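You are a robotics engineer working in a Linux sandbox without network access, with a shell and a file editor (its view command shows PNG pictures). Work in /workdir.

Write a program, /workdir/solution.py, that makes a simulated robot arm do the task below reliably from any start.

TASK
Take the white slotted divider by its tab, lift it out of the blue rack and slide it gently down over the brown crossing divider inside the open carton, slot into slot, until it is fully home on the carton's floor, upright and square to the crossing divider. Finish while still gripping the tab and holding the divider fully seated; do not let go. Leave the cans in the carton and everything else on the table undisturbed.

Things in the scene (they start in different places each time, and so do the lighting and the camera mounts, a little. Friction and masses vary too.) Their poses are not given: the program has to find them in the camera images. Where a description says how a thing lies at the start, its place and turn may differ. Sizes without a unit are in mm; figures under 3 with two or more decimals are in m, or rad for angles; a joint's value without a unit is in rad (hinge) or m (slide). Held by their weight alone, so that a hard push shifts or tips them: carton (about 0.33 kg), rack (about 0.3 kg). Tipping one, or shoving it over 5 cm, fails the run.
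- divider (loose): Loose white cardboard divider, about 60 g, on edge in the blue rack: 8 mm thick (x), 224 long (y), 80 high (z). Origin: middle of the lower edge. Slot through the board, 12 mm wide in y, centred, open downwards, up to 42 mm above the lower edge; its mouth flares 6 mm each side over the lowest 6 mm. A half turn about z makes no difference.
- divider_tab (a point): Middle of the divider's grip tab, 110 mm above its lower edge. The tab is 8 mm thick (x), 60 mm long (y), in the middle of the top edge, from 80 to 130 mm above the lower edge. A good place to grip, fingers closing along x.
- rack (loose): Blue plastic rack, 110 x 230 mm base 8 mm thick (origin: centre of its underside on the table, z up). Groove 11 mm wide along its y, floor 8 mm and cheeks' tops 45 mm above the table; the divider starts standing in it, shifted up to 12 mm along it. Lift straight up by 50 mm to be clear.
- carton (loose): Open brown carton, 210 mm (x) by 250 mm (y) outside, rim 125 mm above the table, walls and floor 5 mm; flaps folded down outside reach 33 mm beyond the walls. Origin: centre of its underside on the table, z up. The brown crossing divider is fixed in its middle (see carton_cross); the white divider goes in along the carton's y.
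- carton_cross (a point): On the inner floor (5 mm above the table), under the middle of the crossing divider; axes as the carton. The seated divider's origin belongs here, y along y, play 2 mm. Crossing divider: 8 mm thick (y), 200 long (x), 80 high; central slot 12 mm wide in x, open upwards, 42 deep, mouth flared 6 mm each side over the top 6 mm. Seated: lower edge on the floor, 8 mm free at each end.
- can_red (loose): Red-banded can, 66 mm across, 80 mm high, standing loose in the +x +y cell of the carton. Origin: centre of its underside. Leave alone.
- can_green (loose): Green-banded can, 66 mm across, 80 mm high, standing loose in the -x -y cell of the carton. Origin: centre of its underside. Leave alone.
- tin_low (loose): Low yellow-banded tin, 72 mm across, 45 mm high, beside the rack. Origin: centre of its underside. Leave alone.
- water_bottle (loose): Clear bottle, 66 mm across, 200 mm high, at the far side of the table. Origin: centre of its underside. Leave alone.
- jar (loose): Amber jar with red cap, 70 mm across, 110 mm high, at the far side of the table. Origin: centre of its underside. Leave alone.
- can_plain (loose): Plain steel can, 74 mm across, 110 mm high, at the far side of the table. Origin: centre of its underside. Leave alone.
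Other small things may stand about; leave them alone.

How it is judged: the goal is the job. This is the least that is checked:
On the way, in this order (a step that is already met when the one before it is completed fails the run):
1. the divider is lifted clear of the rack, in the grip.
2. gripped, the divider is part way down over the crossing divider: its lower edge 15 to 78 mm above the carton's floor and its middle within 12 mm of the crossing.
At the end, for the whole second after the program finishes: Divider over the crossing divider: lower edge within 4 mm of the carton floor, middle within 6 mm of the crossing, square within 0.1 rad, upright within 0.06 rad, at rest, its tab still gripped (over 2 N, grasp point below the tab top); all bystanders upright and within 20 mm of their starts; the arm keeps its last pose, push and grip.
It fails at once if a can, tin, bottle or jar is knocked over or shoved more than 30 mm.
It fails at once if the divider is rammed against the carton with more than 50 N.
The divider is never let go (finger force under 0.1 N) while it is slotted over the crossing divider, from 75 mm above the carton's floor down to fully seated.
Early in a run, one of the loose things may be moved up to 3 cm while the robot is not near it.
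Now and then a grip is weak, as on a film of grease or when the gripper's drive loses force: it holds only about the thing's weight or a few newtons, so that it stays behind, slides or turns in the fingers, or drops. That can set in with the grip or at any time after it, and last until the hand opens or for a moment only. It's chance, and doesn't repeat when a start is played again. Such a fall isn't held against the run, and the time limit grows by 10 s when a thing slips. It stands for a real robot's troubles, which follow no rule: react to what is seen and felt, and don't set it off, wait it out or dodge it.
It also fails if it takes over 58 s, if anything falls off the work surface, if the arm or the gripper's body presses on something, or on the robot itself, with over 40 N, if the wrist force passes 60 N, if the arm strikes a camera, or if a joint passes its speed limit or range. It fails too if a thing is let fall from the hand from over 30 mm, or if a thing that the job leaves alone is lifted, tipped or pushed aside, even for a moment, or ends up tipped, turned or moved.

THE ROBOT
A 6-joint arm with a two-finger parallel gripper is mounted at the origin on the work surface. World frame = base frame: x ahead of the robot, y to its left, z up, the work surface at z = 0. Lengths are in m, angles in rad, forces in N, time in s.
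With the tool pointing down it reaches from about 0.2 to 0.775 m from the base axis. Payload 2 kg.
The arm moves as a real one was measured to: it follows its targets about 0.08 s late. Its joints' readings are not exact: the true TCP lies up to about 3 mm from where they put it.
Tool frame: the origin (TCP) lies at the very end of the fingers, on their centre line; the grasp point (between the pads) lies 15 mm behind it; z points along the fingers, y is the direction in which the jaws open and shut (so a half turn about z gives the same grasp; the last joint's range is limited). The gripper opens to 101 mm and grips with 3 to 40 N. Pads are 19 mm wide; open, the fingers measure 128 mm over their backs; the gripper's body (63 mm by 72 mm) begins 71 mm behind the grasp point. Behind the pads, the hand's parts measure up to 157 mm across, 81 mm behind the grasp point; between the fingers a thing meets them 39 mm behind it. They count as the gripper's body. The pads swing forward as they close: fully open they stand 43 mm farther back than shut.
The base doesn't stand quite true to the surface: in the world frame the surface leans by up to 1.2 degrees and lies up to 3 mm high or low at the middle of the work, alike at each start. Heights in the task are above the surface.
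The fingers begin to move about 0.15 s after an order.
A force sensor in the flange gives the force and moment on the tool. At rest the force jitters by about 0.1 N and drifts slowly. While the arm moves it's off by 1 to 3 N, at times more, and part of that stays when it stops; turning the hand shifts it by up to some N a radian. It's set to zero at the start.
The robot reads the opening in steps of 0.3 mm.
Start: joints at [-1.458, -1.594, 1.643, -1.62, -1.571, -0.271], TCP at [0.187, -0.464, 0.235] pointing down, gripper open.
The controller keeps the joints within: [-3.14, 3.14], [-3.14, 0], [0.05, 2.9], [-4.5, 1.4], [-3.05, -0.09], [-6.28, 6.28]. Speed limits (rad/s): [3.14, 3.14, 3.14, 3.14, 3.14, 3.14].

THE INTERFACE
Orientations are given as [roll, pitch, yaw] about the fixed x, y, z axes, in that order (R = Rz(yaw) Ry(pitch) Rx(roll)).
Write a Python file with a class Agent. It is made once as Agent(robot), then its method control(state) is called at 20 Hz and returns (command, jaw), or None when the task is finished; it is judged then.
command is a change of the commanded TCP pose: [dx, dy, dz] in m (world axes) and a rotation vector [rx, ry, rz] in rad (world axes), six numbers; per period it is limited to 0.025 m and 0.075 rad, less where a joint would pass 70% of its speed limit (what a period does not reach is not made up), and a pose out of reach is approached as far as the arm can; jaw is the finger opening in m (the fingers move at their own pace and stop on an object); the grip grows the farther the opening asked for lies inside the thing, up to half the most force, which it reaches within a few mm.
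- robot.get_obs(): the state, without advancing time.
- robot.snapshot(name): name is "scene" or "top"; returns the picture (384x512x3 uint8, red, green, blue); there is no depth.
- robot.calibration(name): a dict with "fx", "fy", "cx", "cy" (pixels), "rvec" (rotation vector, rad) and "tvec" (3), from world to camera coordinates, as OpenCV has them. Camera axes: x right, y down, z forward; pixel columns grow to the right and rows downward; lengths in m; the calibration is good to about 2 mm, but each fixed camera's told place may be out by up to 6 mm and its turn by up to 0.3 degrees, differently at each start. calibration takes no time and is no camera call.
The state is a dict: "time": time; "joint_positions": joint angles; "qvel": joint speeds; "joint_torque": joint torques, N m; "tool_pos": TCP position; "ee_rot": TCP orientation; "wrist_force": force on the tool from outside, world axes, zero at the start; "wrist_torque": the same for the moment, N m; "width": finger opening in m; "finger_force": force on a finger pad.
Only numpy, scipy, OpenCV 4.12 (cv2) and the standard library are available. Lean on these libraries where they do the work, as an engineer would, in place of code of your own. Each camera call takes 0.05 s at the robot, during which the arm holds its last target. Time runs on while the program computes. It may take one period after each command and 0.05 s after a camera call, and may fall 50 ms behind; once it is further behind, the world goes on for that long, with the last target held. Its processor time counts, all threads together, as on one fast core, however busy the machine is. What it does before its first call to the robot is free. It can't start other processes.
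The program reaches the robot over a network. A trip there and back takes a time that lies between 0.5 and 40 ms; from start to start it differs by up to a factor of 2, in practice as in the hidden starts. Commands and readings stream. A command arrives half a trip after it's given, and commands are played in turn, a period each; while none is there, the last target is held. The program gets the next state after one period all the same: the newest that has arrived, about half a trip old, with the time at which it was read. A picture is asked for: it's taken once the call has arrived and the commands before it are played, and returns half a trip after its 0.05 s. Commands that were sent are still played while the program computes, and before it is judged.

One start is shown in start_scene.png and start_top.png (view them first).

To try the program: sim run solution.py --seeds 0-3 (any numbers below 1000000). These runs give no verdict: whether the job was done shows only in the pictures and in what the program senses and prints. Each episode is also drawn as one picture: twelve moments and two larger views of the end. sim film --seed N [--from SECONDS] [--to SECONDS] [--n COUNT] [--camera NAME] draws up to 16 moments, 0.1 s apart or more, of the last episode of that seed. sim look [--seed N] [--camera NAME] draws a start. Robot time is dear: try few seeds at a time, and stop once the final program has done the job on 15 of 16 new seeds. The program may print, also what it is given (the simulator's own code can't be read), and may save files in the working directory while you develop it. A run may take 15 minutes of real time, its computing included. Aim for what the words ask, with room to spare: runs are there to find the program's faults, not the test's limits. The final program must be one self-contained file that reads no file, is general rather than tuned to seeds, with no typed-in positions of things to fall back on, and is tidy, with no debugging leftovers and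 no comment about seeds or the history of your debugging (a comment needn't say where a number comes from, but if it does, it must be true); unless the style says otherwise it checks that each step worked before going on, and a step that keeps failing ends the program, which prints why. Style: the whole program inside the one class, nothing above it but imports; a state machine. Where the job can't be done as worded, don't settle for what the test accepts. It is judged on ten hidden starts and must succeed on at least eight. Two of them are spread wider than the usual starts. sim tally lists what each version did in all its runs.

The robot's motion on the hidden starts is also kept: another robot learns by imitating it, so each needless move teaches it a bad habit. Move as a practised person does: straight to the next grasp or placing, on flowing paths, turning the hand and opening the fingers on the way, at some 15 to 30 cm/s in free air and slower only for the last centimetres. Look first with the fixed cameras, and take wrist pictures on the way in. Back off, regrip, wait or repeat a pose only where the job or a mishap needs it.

View /workdir/start_scene.png

View /workdir/start_top.png

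```bash
cd /workdir; ls -la; sim --help; sim run --help; sim look --help; sim film --help; nproc; python3 -c "import matplotlib; print(1)"
```

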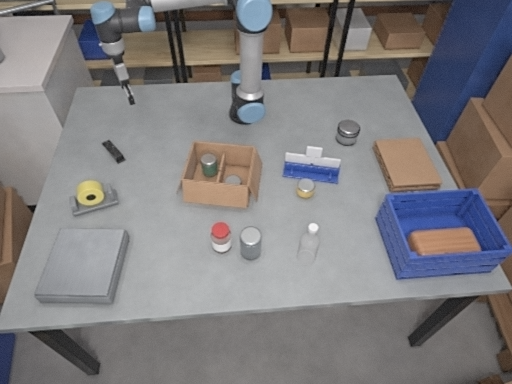

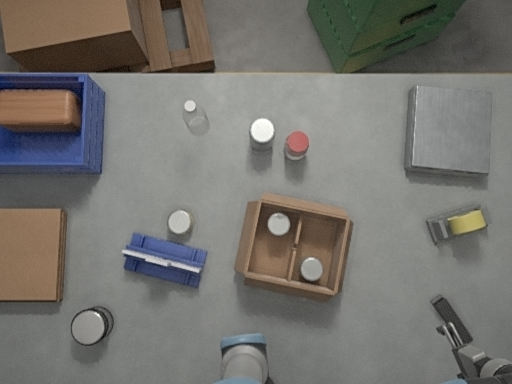

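```text
total 516
drwxr-xr-x  3 agent agent   4096 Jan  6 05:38 .
drwxr-xr-x 23 root  root    4096 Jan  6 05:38 ..
drwxr-xr-x  2 agent agent   4096 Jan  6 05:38 pics
-rw-r--r--  1 agent agent 258853 Jan  1  1970 start_scene.png
-rw-r--r--  1 agent agent 253949 Jan  1  1970 start_top.png
usage: sim [-h] {run,look,film,tally} ...

positional arguments:
  {run,look,film,tally}

options:
  -h, --help            show this help message and exit
usage: sim run [-h] [--seeds SEEDS] [--film] program

positional arguments:
  program

options:
  -h, --help     show this help message and exit
  --seeds SEEDS
  --film
usage: sim look [-h] [--seed SEED] [--camera CAMERA]

options:
  -h, --help       show this help message and exit
  --seed SEED
  --camera CAMERA
usage: sim film [-h] [--seed SEED] [--from START] [--to STOP] [--n N]
                [--camera CAMERA]

options:
  -h, --help       show this help message and exit
  --seed SEED
  --from START
  --to STOP
  --n N
  --camera CAMERA
4
Traceback (most recent call last):
  File "<string>", line 1, in <module>
    import matplotlib; print(1)
    ^^^^^^^^^^^^^^^^^
ModuleNotFoundError: No module named 'matplotlib'
```

```bash
cd /workdir; mkdir -p data; cat > probe.py <<'E'
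import numpy as np, cv2, pickle, time, os
class Agent:
    def __init__(s, robot):
        s.r=robot
    def control(s, st):
        d={'st':st}
        for n in ('scene','top'):
            d[n]=[s.r.snapshot(n) for _ in range(2)]
            d[n+'_cal']=s.r.calibration(n)
        k=len(os.listdir('/workdir/data'))
        pickle.dump(d,open('/workdir/data/p%03d_%d.pkl'%(k,os.getpid()),'wb'))
        print(st, d['scene_cal'], d['top_cal'], s.r.get_obs()['time'])
        return None
E
time sim run probe.py --seeds 0-3; ls data pics; sim tally
```

```text
seed 0: ran (1.51 s)
  peaks (forces smoothed over 0.04 s; joint_speed as a share of its limit): {'wrist_N': 0.02, 'joint_speed': 0.0}
  printed:
    {'time': 0.0, 'joint_positions': array([-1.4583  , -1.5939  ,  1.6434  , -1.6203  , -1.5708  , -0.271308]), 'qvel': array([ 8.69956005e-04, -3.09145571e-04, -1.57986249e-03, -5.05799327e-04,
           -1.08256591e-03, -7.54334917e-05]), 'joint_torque': array([ 2.11341657e-01, -2.16546809e+01, -2.24928873e+01, -2.43629544e+00,
            4.44826875e-03,  1.72001950e-02]), 'tool_pos': array([ 0.18722734, -0.46361543,  0.23499387]), 'ee_rot': array([ 3.14158813e+00, -2.55445470e-06, -1.18699200e+00]), 'wrist_force': array([0., 0., 0.]), 'wrist_torque': array([-8.06386705e-05, -1.13461186e-03,  6.86338511e-04]), 'finger_force': 0.0, 'width': 0.10082} {'fx': 375.2273427460851, 'fy': 375.2273427460851, 'cx': 253.94138642921212, 'cy': 194.7329441096099, 'rvec': array([ 1.90890354,  1.75173033, -0.5974805 ]), 'tvec': array([-0.04816444, -0.3875963 ,  1.81849308])} {'fx': 430.73268356803806, 'fy': 430.73268356803806, 'cx': 254.39995994733974, 'cy': 194.21765863949895, 'rvec': array([ 2.15810481, -2.17333428,  0.12844783]), 'tvec': array([-0.01399939,  0.58527107,  1.25845842])} 0.2083
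seed 1: ran (1.51 s)
  peaks (forces smoothed over 0.04 s; joint_speed as a share of its limit): {'wrist_N': 0.02, 'joint_speed': 0.0}
  printed:
    {'time': 0.0, 'joint_positions': array([-1.4583  , -1.5939  ,  1.6434  , -1.6203  , -1.5708  , -0.271296]), 'qvel': array([-1.85017143e-04,  4.34536922e-04, -1.35485490e-03,  6.56393777e-05,
            1.85309506e-03,  1.25570035e-03]), 'joint_torque': array([  0.22066519, -21.7110603 , -22.47160776,  -2.42991041,
             0.05195893,   0.04004031]), 'tool_pos': array([ 0.18722734, -0.46361543,  0.23499387]), 'ee_rot': array([ 3.14158813e+00, -2.55450898e-06, -1.18700400e+00]), 'wrist_force': array([0., 0., 0.]), 'wrist_torque': array([0.0131508 , 0.00876669, 0.00495536]), 'finger_force': 0.0, 'width': 0.10082} {'fx': 375.2273427460851, 'fy': 375.2273427460851, 'cx': 253.94138642921212, 'cy': 194.7329441096099, 'rvec': array([ 1.92244628,  1.70814862, -0.59525485]), 'tvec': array([-0.07508774, -0.38654158,  1.79581518])} {'fx': 430.73268356803806, 'fy': 430.73268356803806, 'cx': 254.39995994733974, 'cy': 194.21765863949895, 'rvec': array([ 2.13736802, -2.18068692,  0.13252858]), 'tvec': array([0.0087704 , 0.58113003, 1.27657877])} 0.2083
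seed 2: ran (1.51 s)
  peaks (forces smoothed over 0.04 s; joint_speed as a share of its limit): {'wrist_N': 0.02, 'joint_speed': 0.0}
  printed:
    {'time': 0.0, 'joint_positions': array([-1.4583  , -1.5939  ,  1.6434  , -1.6203  , -1.5708  , -0.271296]), 'qvel': array([-0.00037526, -0.00051796,  0.00091803,  0.00067956,  0.00111388,
           -0.0011972 ]), 'joint_torque': array([ 2.11496111e-01, -2.17489591e+01, -2.24945675e+01, -2.43715255e+00,
            8.34953114e-03, -3.09681450e-02]), 'tool_pos': array([ 0.18722734, -0.46361543,  0.23499387]), 'ee_rot': array([ 3.14158813e+00, -2.55450898e-06, -1.18700400e+00]), 'wrist_force': array([0., 0., 0.]), 'wrist_torque': array([-0.00020188,  0.00191052,  0.00144071]), 'finger_force': 0.0, 'width': 0.10082} {'fx': 375.2273427460851, 'fy': 375.2273427460851, 'cx': 253.94138642921212, 'cy': 194.7329441096099, 'rvec': array([ 1.91747013,  1.74900491, -0.61930186]), 'tvec': array([-0.03425349, -0.40413365,  1.82063779])} {'fx': 430.73268356803806, 'fy': 430.73268356803806, 'cx': 254.39995994733974, 'cy': 194.21765863949895, 'rvec': array([ 2.1911311 , -2.15563172,  0.15732875]), 'tvec': array([-0.02700436,  0.58783974,  1.28263541])} 0.2083
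seed 3: ran (1.51 s)
  peaks (forces smoothed over 0.04 s; joint_speed as a share of its limit): {'wrist_N': 0.02, 'joint_speed': 0.0}
  printed:
    {'time': 0.0, 'joint_positions': array([-1.4583  , -1.5939  ,  1.6434  , -1.6203  , -1.5708  , -0.271296]), 'qvel': array([-0.0006265 ,  0.00092785,  0.00011485,  0.00098325, -0.00011189,
           -0.00083894]), 'joint_torque': array([ 1.75511061e-01, -2.18126329e+01, -2.25042536e+01, -2.38891684e+00,
            2.86382226e-02, -6.16334865e-03]), 'tool_pos': array([ 0.18722734, -0.46361543,  0.23499387]), 'ee_rot': array([ 3.14158813e+00, -2.55450898e-06, -1.18700400e+00]), 'wrist_force': array([0., 0., 0.]), 'wrist_torque': array([-0.01035289,  0.00162155,  0.00789227]), 'finger_force': 0.0, 'width': 0.10082} {'fx': 375.2273427460851, 'fy': 375.2273427460851, 'cx': 253.94138642921212, 'cy': 194.7329441096099, 'rvec': array([ 1.91726009,  1.74473631, -0.60896906]), 'tvec': array([-0.03463515, -0.40555726,  1.82123586])} {'fx': 430.73268356803806, 'fy': 430.73268356803806, 'cx': 254.39995994733974, 'cy': 194.21765863949895, 'rvec': array([ 2.19843873, -2.14816371,  0.0916949 ]), 'tvec': array([-0.00503982,  0.56444209,  1.29861078])} 0.2083
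4 run
data:
p000_882.pkl
p001_883.pkl
p002_878.pkl
p003_880.pkl

pics:
version 1, probe.py: 4 runs, on seeds 0-3; peak wrist force 0 N, highest fall 0 mm, largest shift of a thing to be left alone 0 mm
The program as it stands hasn't run.

real	0m3.594s
user	0m0.018s
sys	0m0.009s
```

```bash
cd /workdir; sim run probe.py --seeds 4-15 >/dev/null; ls pics; cat > v.py <<'E'
import pickle,glob,cv2,numpy as np
fs=sorted(glob.glob('data/*.pkl'))
D=[pickle.load(open(f,'rb')) for f in fs]
for n in ('top','scene'):
    ims=[d[n][0][...,::-1] for d in D]
    cv2.imwrite('all_%s.png'%n,np.vstack([np.hstack(ims[i*4:i*4+4]) for i in range(4)]))
for d in D:
  for n in ('top','scene'):
    c=d[n+'_cal'];R=cv2.Rodrigues(c['rvec'])[0];print(n,(-R.T@c['tvec']).round(3),np.std(d[n][0].astype(float)-d[n][1]).round(2),end=' ')
  print()
E
python3 v.py
```

View /workdir/all_top.png

View /workdir/all_scene.png

```text
top [0.447 0.    1.344] 2.63 scene [ 1.437 -0.086  1.187] 2.72 
top [ 0.439 -0.011  1.317] 2.43 scene [ 1.419 -0.076  1.2  ] 2.85 
top [0.422 0.    1.338] 2.4 scene [ 1.421 -0.098  1.162] 2.75 
top [0.434 0.017 1.343] 2.71 scene [ 1.438 -0.07   1.186] 2.72 
top [ 0.419 -0.009  1.322] 2.52 scene [ 1.413 -0.094  1.161] 2.65 
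top [0.432 0.012 1.329] 2.71 scene [ 1.425 -0.089  1.186] 2.89 
top [ 0.459 -0.014  1.331] 2.71 scene [ 1.42  -0.082  1.193] 2.83 
top [ 0.423 -0.013  1.341] 2.53 scene [ 1.435 -0.061  1.187] 2.93 
top [ 0.459 -0.01   1.348] 2.8 scene [ 1.422 -0.072  1.184] 2.74 
top [0.454 0.008 1.333] 2.79 scene [ 1.452 -0.077  1.161] 3.18 
top [ 4.320e-01 -1.000e-03  1.342e+00] 2.48 scene [ 1.426 -0.07   1.173] 2.81 
top [ 0.429 -0.008  1.348] 2.37 scene [ 1.413 -0.06   1.185] 2.86 
top [0.442 0.007 1.331] 2.46 scene [ 1.425 -0.071  1.196] 2.81 
top [ 0.456 -0.003  1.344] 2.63 scene [ 1.443 -0.075  1.189] 2.99 
top [ 0.453 -0.     1.335] 2.89 scene [ 1.437 -0.087  1.179] 2.5 
top [0.43  0.004 1.343] 2.4 scene [ 1.421 -0.101  1.172] 2.57
```

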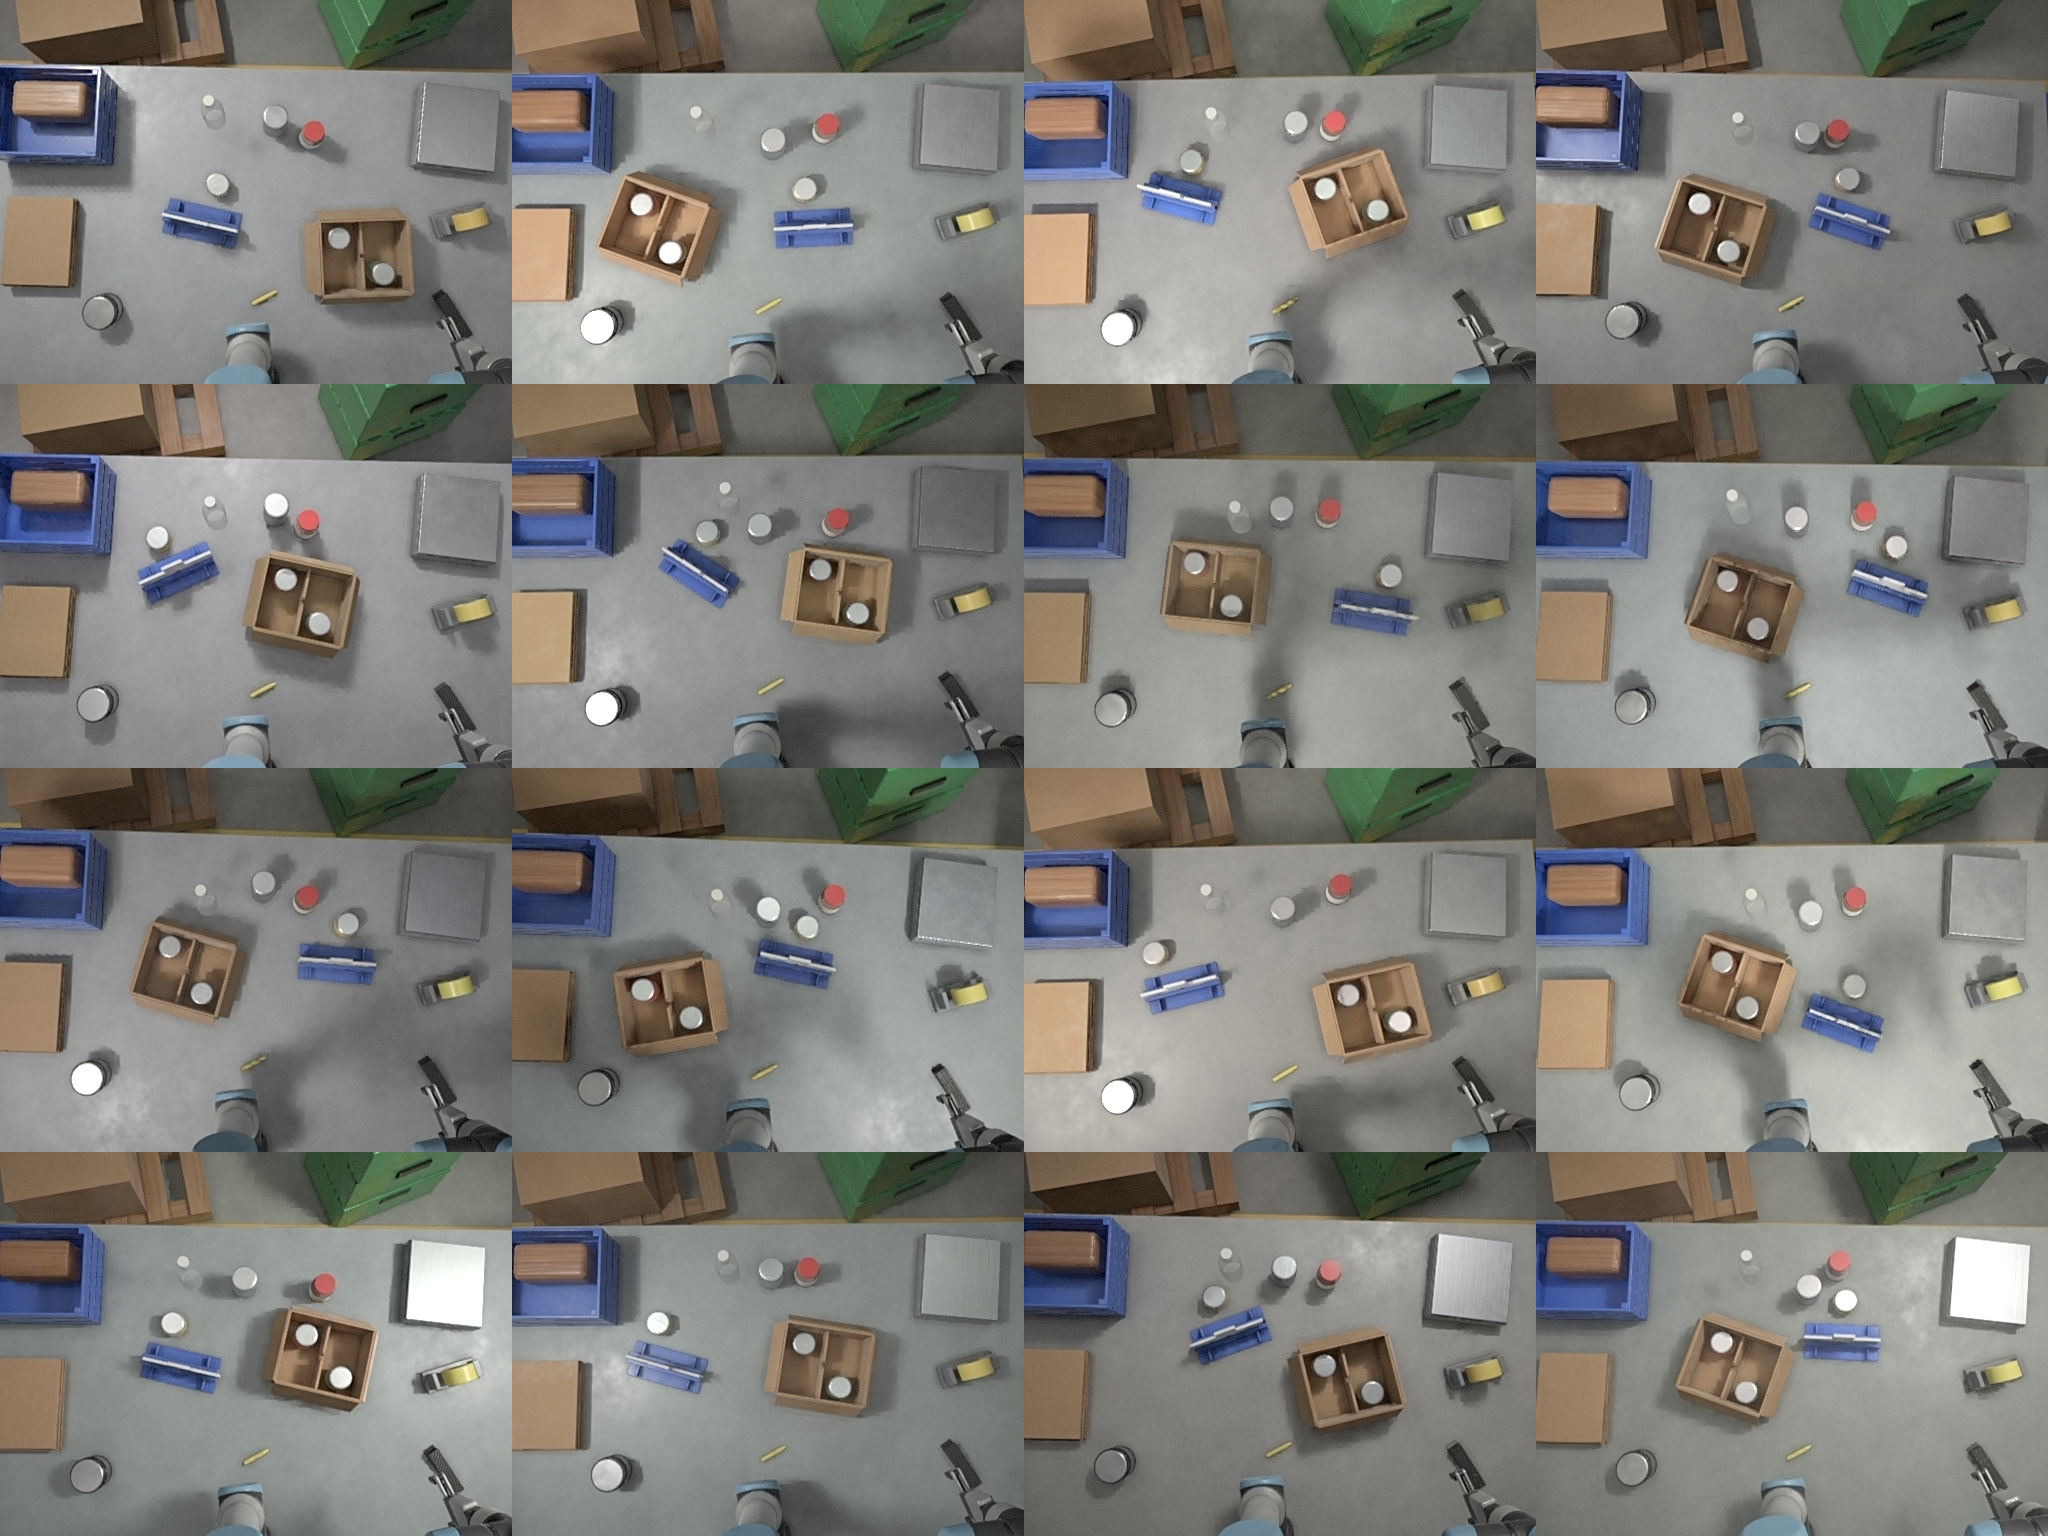

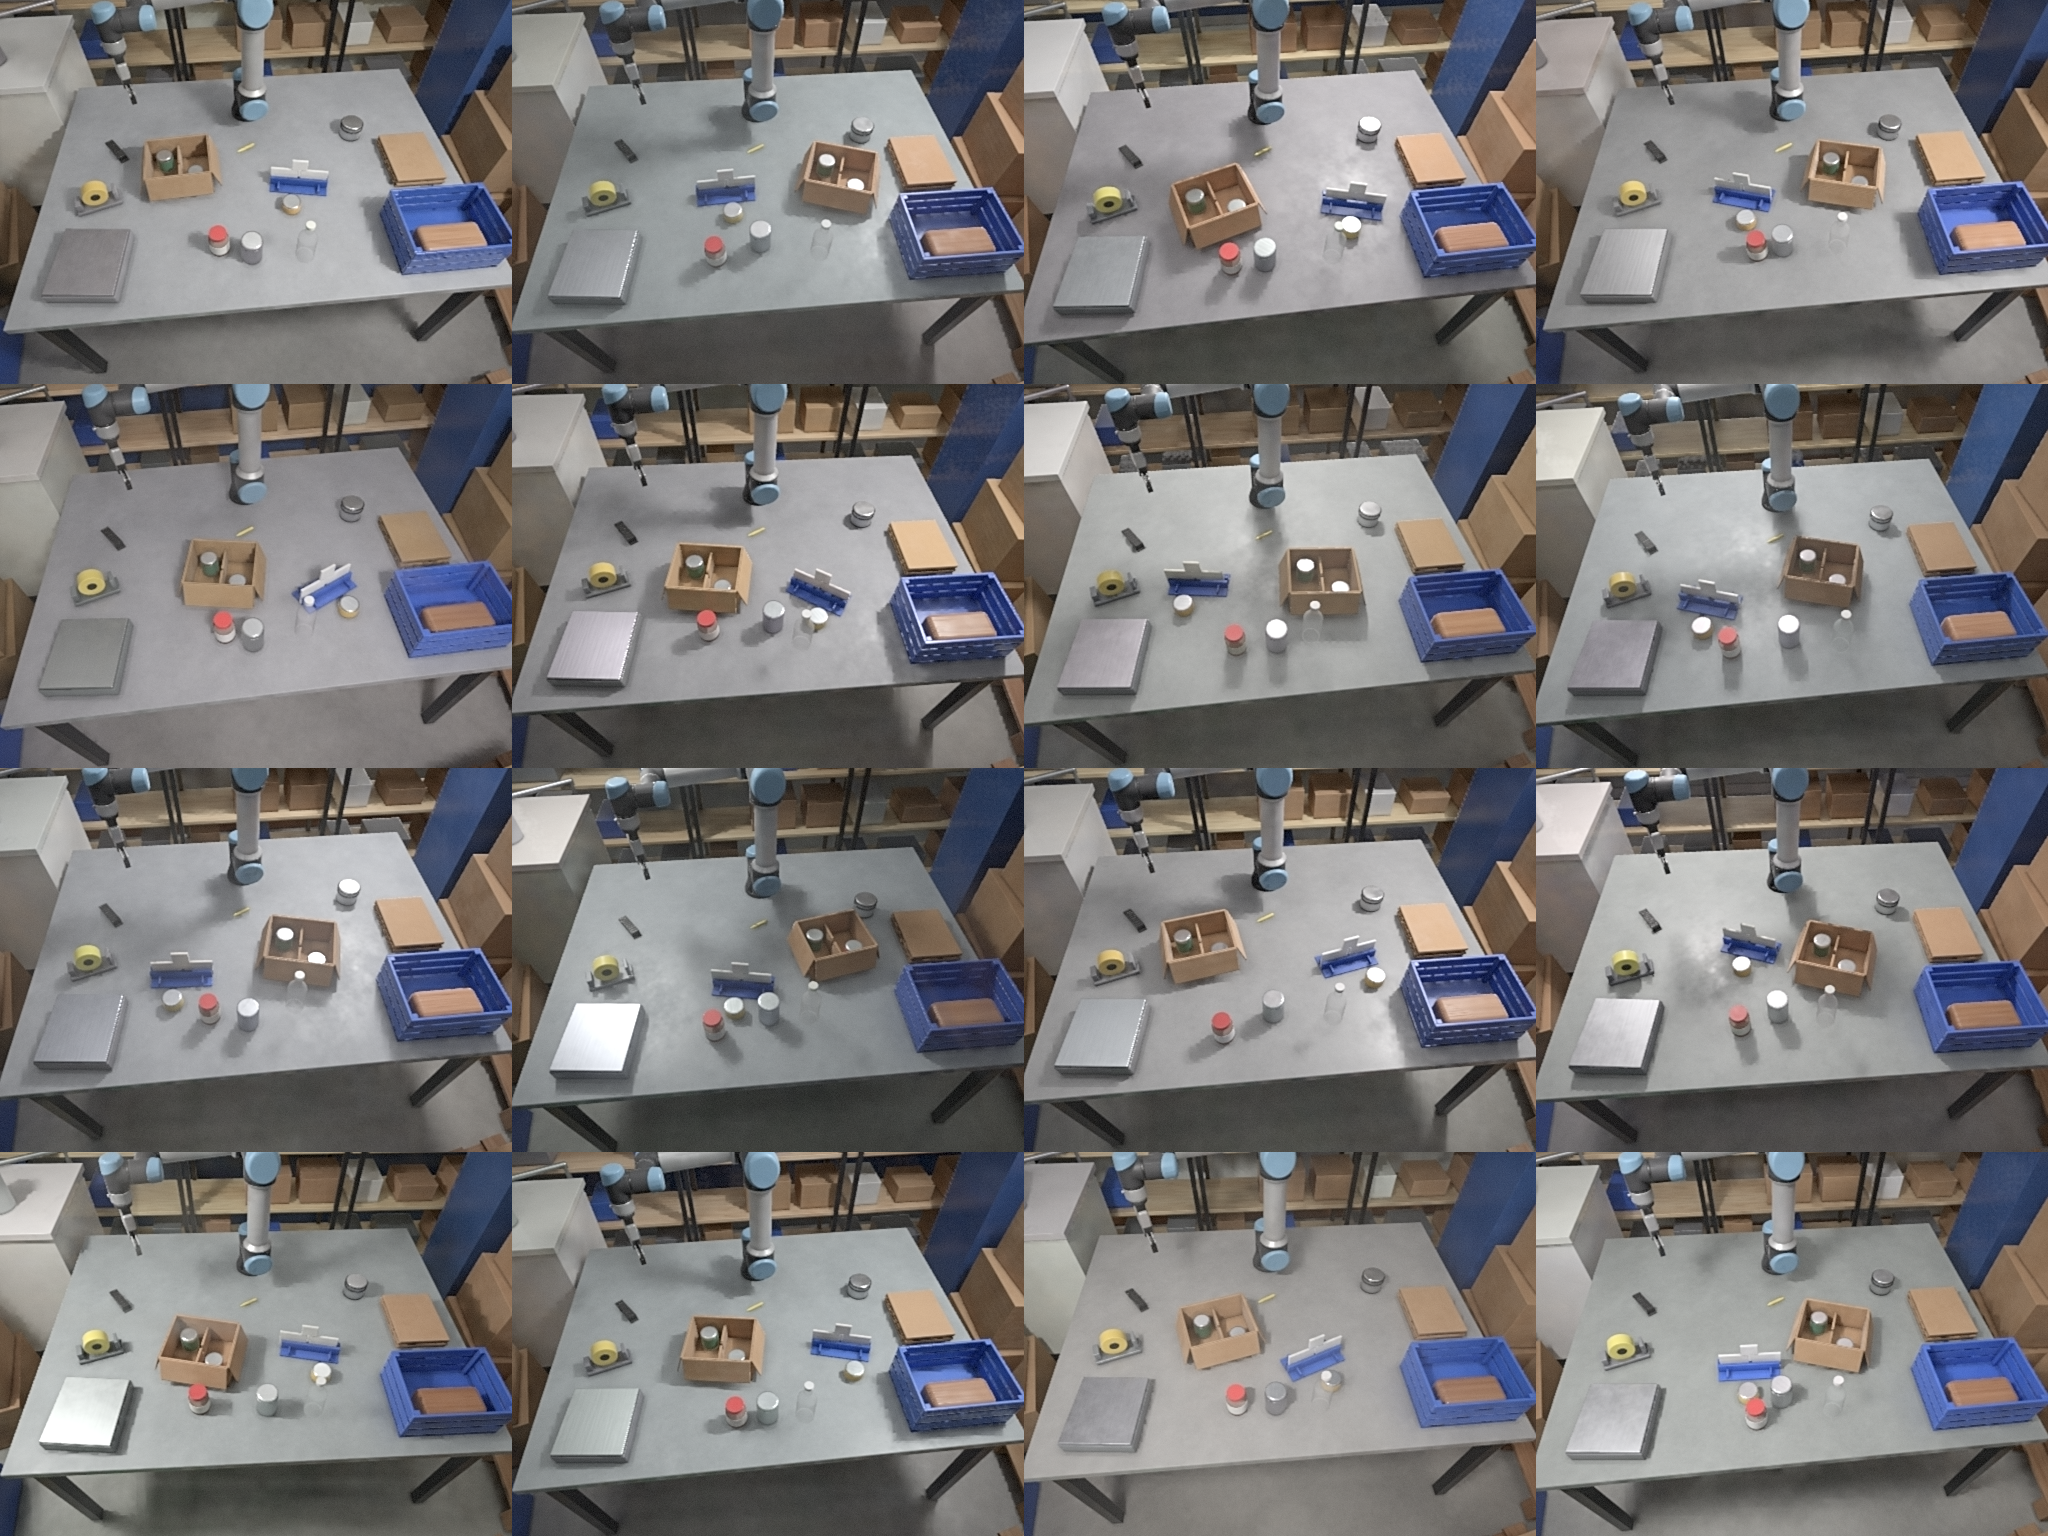

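```bash
cd /workdir; cat > v2.py <<'E'
import pickle,glob,cv2,numpy as np
fs=sorted(glob.glob('data/*.pkl'))
D=[pickle.load(open(f,'rb')) for f in fs]
def crop(i,n,x,y,w=140,h=130,s=7):
    return cv2.resize(D[i][n][0][y:y+h,x:x+w,::-1],None,fx=s,fy=s,interpolation=cv2.INTER_CUBIC)
cv2.imwrite('z.png',np.vstack([np.hstack([crop(0,'top',290,190),crop(0,'top',135,160)]),np.hstack([crop(0,'scene',115,105),crop(0,'scene',230,115)])]))
cv2.imwrite('z2.png',np.vstack([np.hstack([crop(13,'top',240,150),crop(13,'top',90,150)]),np.hstack([crop(13,'scene',140,135),crop(13,'scene',260,130)])]))
E
python3 v2.py
```

View /workdir/z.png

View /workdir/z2.png

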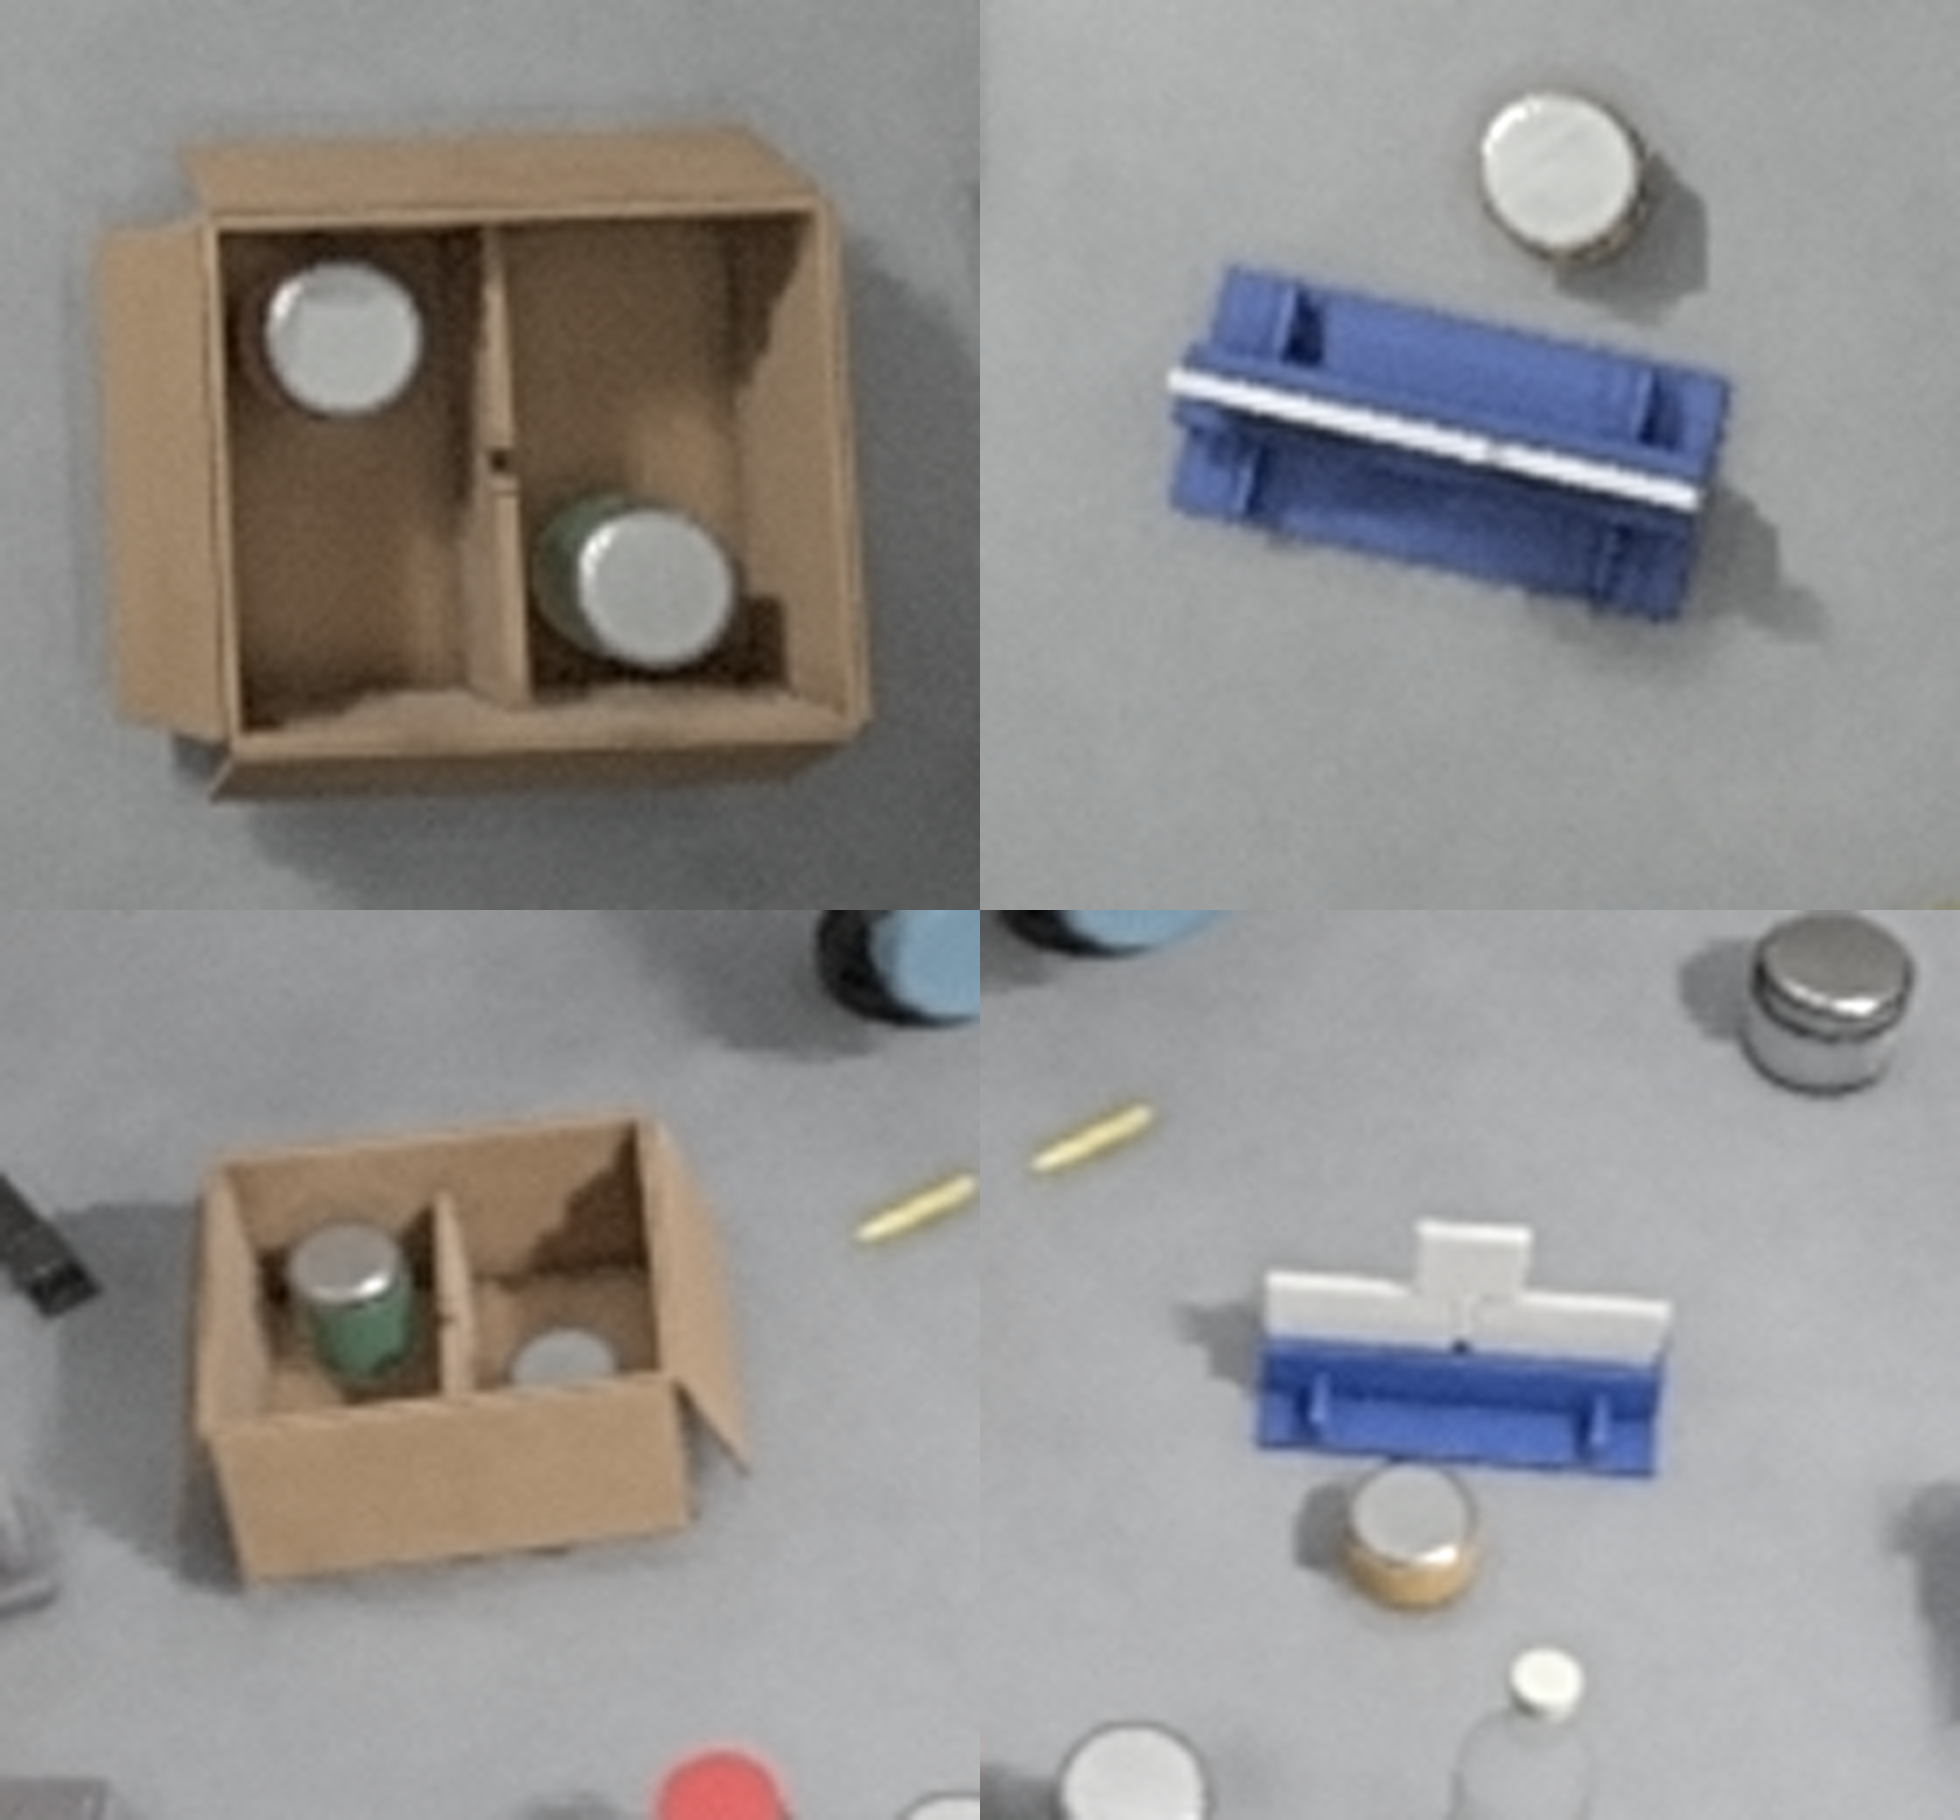

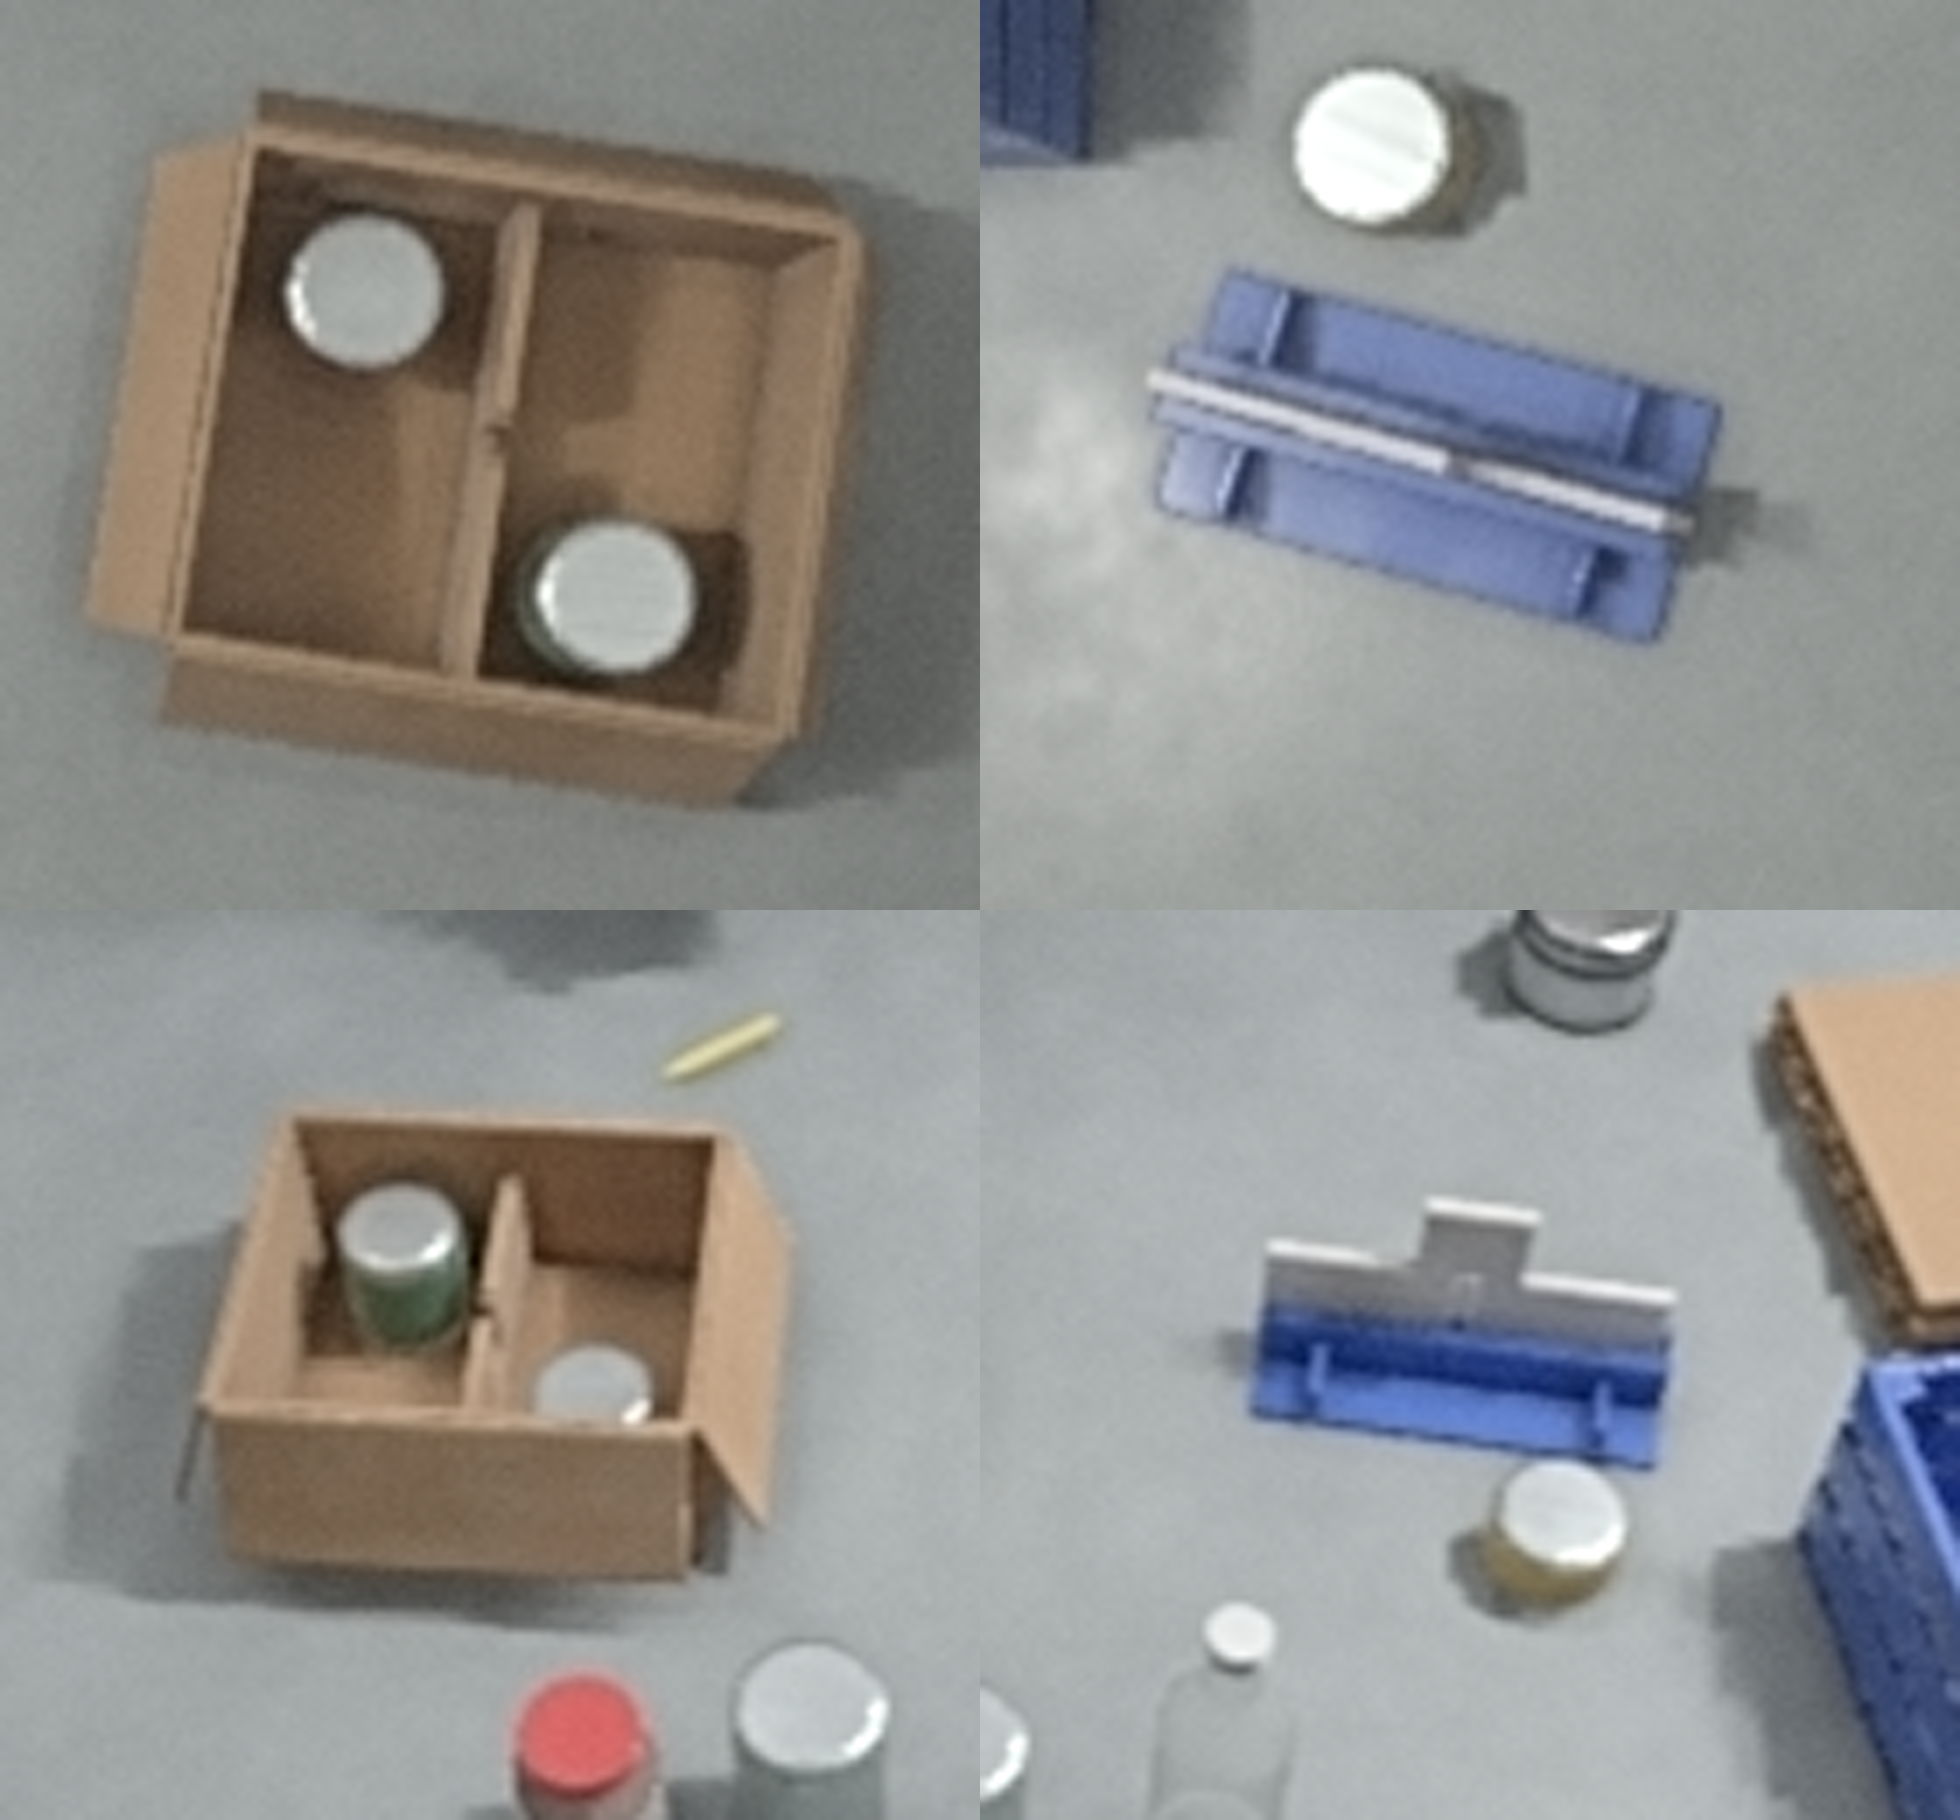

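```bash
cd /workdir; cat > proto.py <<'E'
import pickle,glob,cv2,numpy as np,time
from scipy.spatial.transform import Rotation as Rot
fs=sorted(glob.glob('data/p*.pkl'))
D=[pickle.load(open(f,'rb')) for f in fs]
def pose(p):
    T=np.eye(4);T[:3,:3]=cv2.Rodrigues(np.array(p[3:],float))[0];T[:3,3]=p[:3];return T
def cam(c): return np.array([[c['fx'],0,c['cx']],[0,c['fy'],c['cy']],[0,0,1]]),pose(np.r_[c['tvec'],c['rvec']])
def proj(K,T,P):
    X=(P@T[:3,:3].T+T[:3,3])@K.T;return X[:,:2]/X[:,2:]
def rect(img,c,z,res=.006):
    K,T=cam(c);A=np.array([[res,0,.1],[0,res,-.6],[0,0,z],[0,0,1]])
    return cv2.warpPerspective(img,K@T[:3]@A,(int(.75/res),int(1.2/res)),flags=cv2.INTER_LINEAR|cv2.WARP_INVERSE_MAP)
def warm(img):
    f=img.astype(np.float32);return (f[...,0]-f[...,2])/(f[...,0]+f[...,2]+10)
def match(m,fn,half,res=.006):
    n=int(half/res);u,v=np.meshgrid(np.arange(-n,n+1)*res,np.arange(-n,n+1)*res);best=(-9,)
    for a in np.arange(-np.pi/2,np.pi/2,np.pi/36):
        t=fn(u*np.cos(a)+v*np.sin(a),-u*np.sin(a)+v*np.cos(a)).astype(np.float32)
        _,s,_,l=cv2.minMaxLoc(cv2.filter2D(m,-1,t,borderType=cv2.BORDER_CONSTANT))
        if s>best[0]:best=(s,.1+l[0]*res,-.6+l[1]*res,a)
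    return best
def ct(x,y):
    inn=(abs(x)<.125)&(abs(y)<.145);out=(abs(x)<.16)&(abs(y)<.18)&~((abs(x)<.138)&(abs(y)<.158))
    can=(np.hypot(x-.052,y-.062)<.028)|(np.hypot(x+.052,y+.062)<.028);inn&=~can
    return inn/inn.sum()-.6*out/out.sum()-.4*can/can.sum()
def rt(x,y):
    inn=(abs(x)<.055)&(abs(y)<.115);out=(abs(x)<.08)&(abs(y)<.14)&~inn
    return inn/inn.sum()-out/out.sum()
def coarse(d):
    w=warm(d['top'][0])
    return match(rect((w>.1).astype(np.float32),d['top_cal'],.08),ct,.24),match(rect((w<-.1).astype(np.float32),d['top_cal'],.01),rt,.16)
if __name__=='__main__':
    for d in D:
        t=time.time();print(np.round(coarse(d),3).tolist(),round(time.time()-t,3))
    cv2.imwrite('z.png',np.vstack([np.hstack([np.clip(128+warm(D[i][n][0])*400,0,255) for i in (0,6,13,14)]) for n in ('top','scene')]))
E
python3 proto.py
```

View /workdir/z.png

```text
[[0.938, 0.388, -0.3, 0.087], [0.821, 0.472, 0.168, -0.175]] 0.136
[[0.916, 0.484, 0.294, -0.349], [0.807, 0.484, -0.156, -0.0]] 0.118
[[0.92, 0.556, -0.21, 0.262], [0.758, 0.574, 0.3, -0.262]] 0.117
[[0.929, 0.478, 0.204, -0.262], [0.756, 0.508, -0.204, -0.349]] 0.12
[[0.941, 0.508, -0.132, -0.175], [0.696, 0.598, 0.246, 0.436]] 0.116
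[[0.939, 0.526, -0.222, -0.175], [0.782, 0.592, 0.192, -0.611]] 0.116
[[0.93, 0.562, 0.168, -0.087], [0.78, 0.49, -0.306, -0.175]] 0.116
[[0.937, 0.502, 0.138, -0.262], [0.7, 0.562, -0.3, -0.349]] 0.116
[[0.933, 0.526, 0.18, -0.262], [0.753, 0.562, -0.276, -0.0]] 0.115
[[0.925, 0.448, 0.258, 0.175], [0.752, 0.58, -0.108, -0.175]] 0.116
[[0.931, 0.442, -0.282, 0.175], [0.766, 0.526, 0.282, 0.262]] 0.117
[[0.946, 0.508, 0.168, -0.349], [0.804, 0.394, -0.156, -0.349]] 0.119
[[0.917, 0.55, -0.21, -0.262], [0.788, 0.52, 0.21, -0.262]] 0.118
[[0.937, 0.52, -0.162, -0.175], [0.793, 0.52, 0.3, -0.262]] 0.116
[[0.93, 0.466, -0.216, 0.262], [0.745, 0.592, 0.132, 0.349]] 0.117
[[0.944, 0.502, 0.174, -0.349], [0.777, 0.592, -0.15, -0.0]] 0.118
[ WARN:0@2.348] global loadsave.cpp:1063 imwrite_ Unsupported depth image for selected encoder is fallbacked to CV_8U.
```

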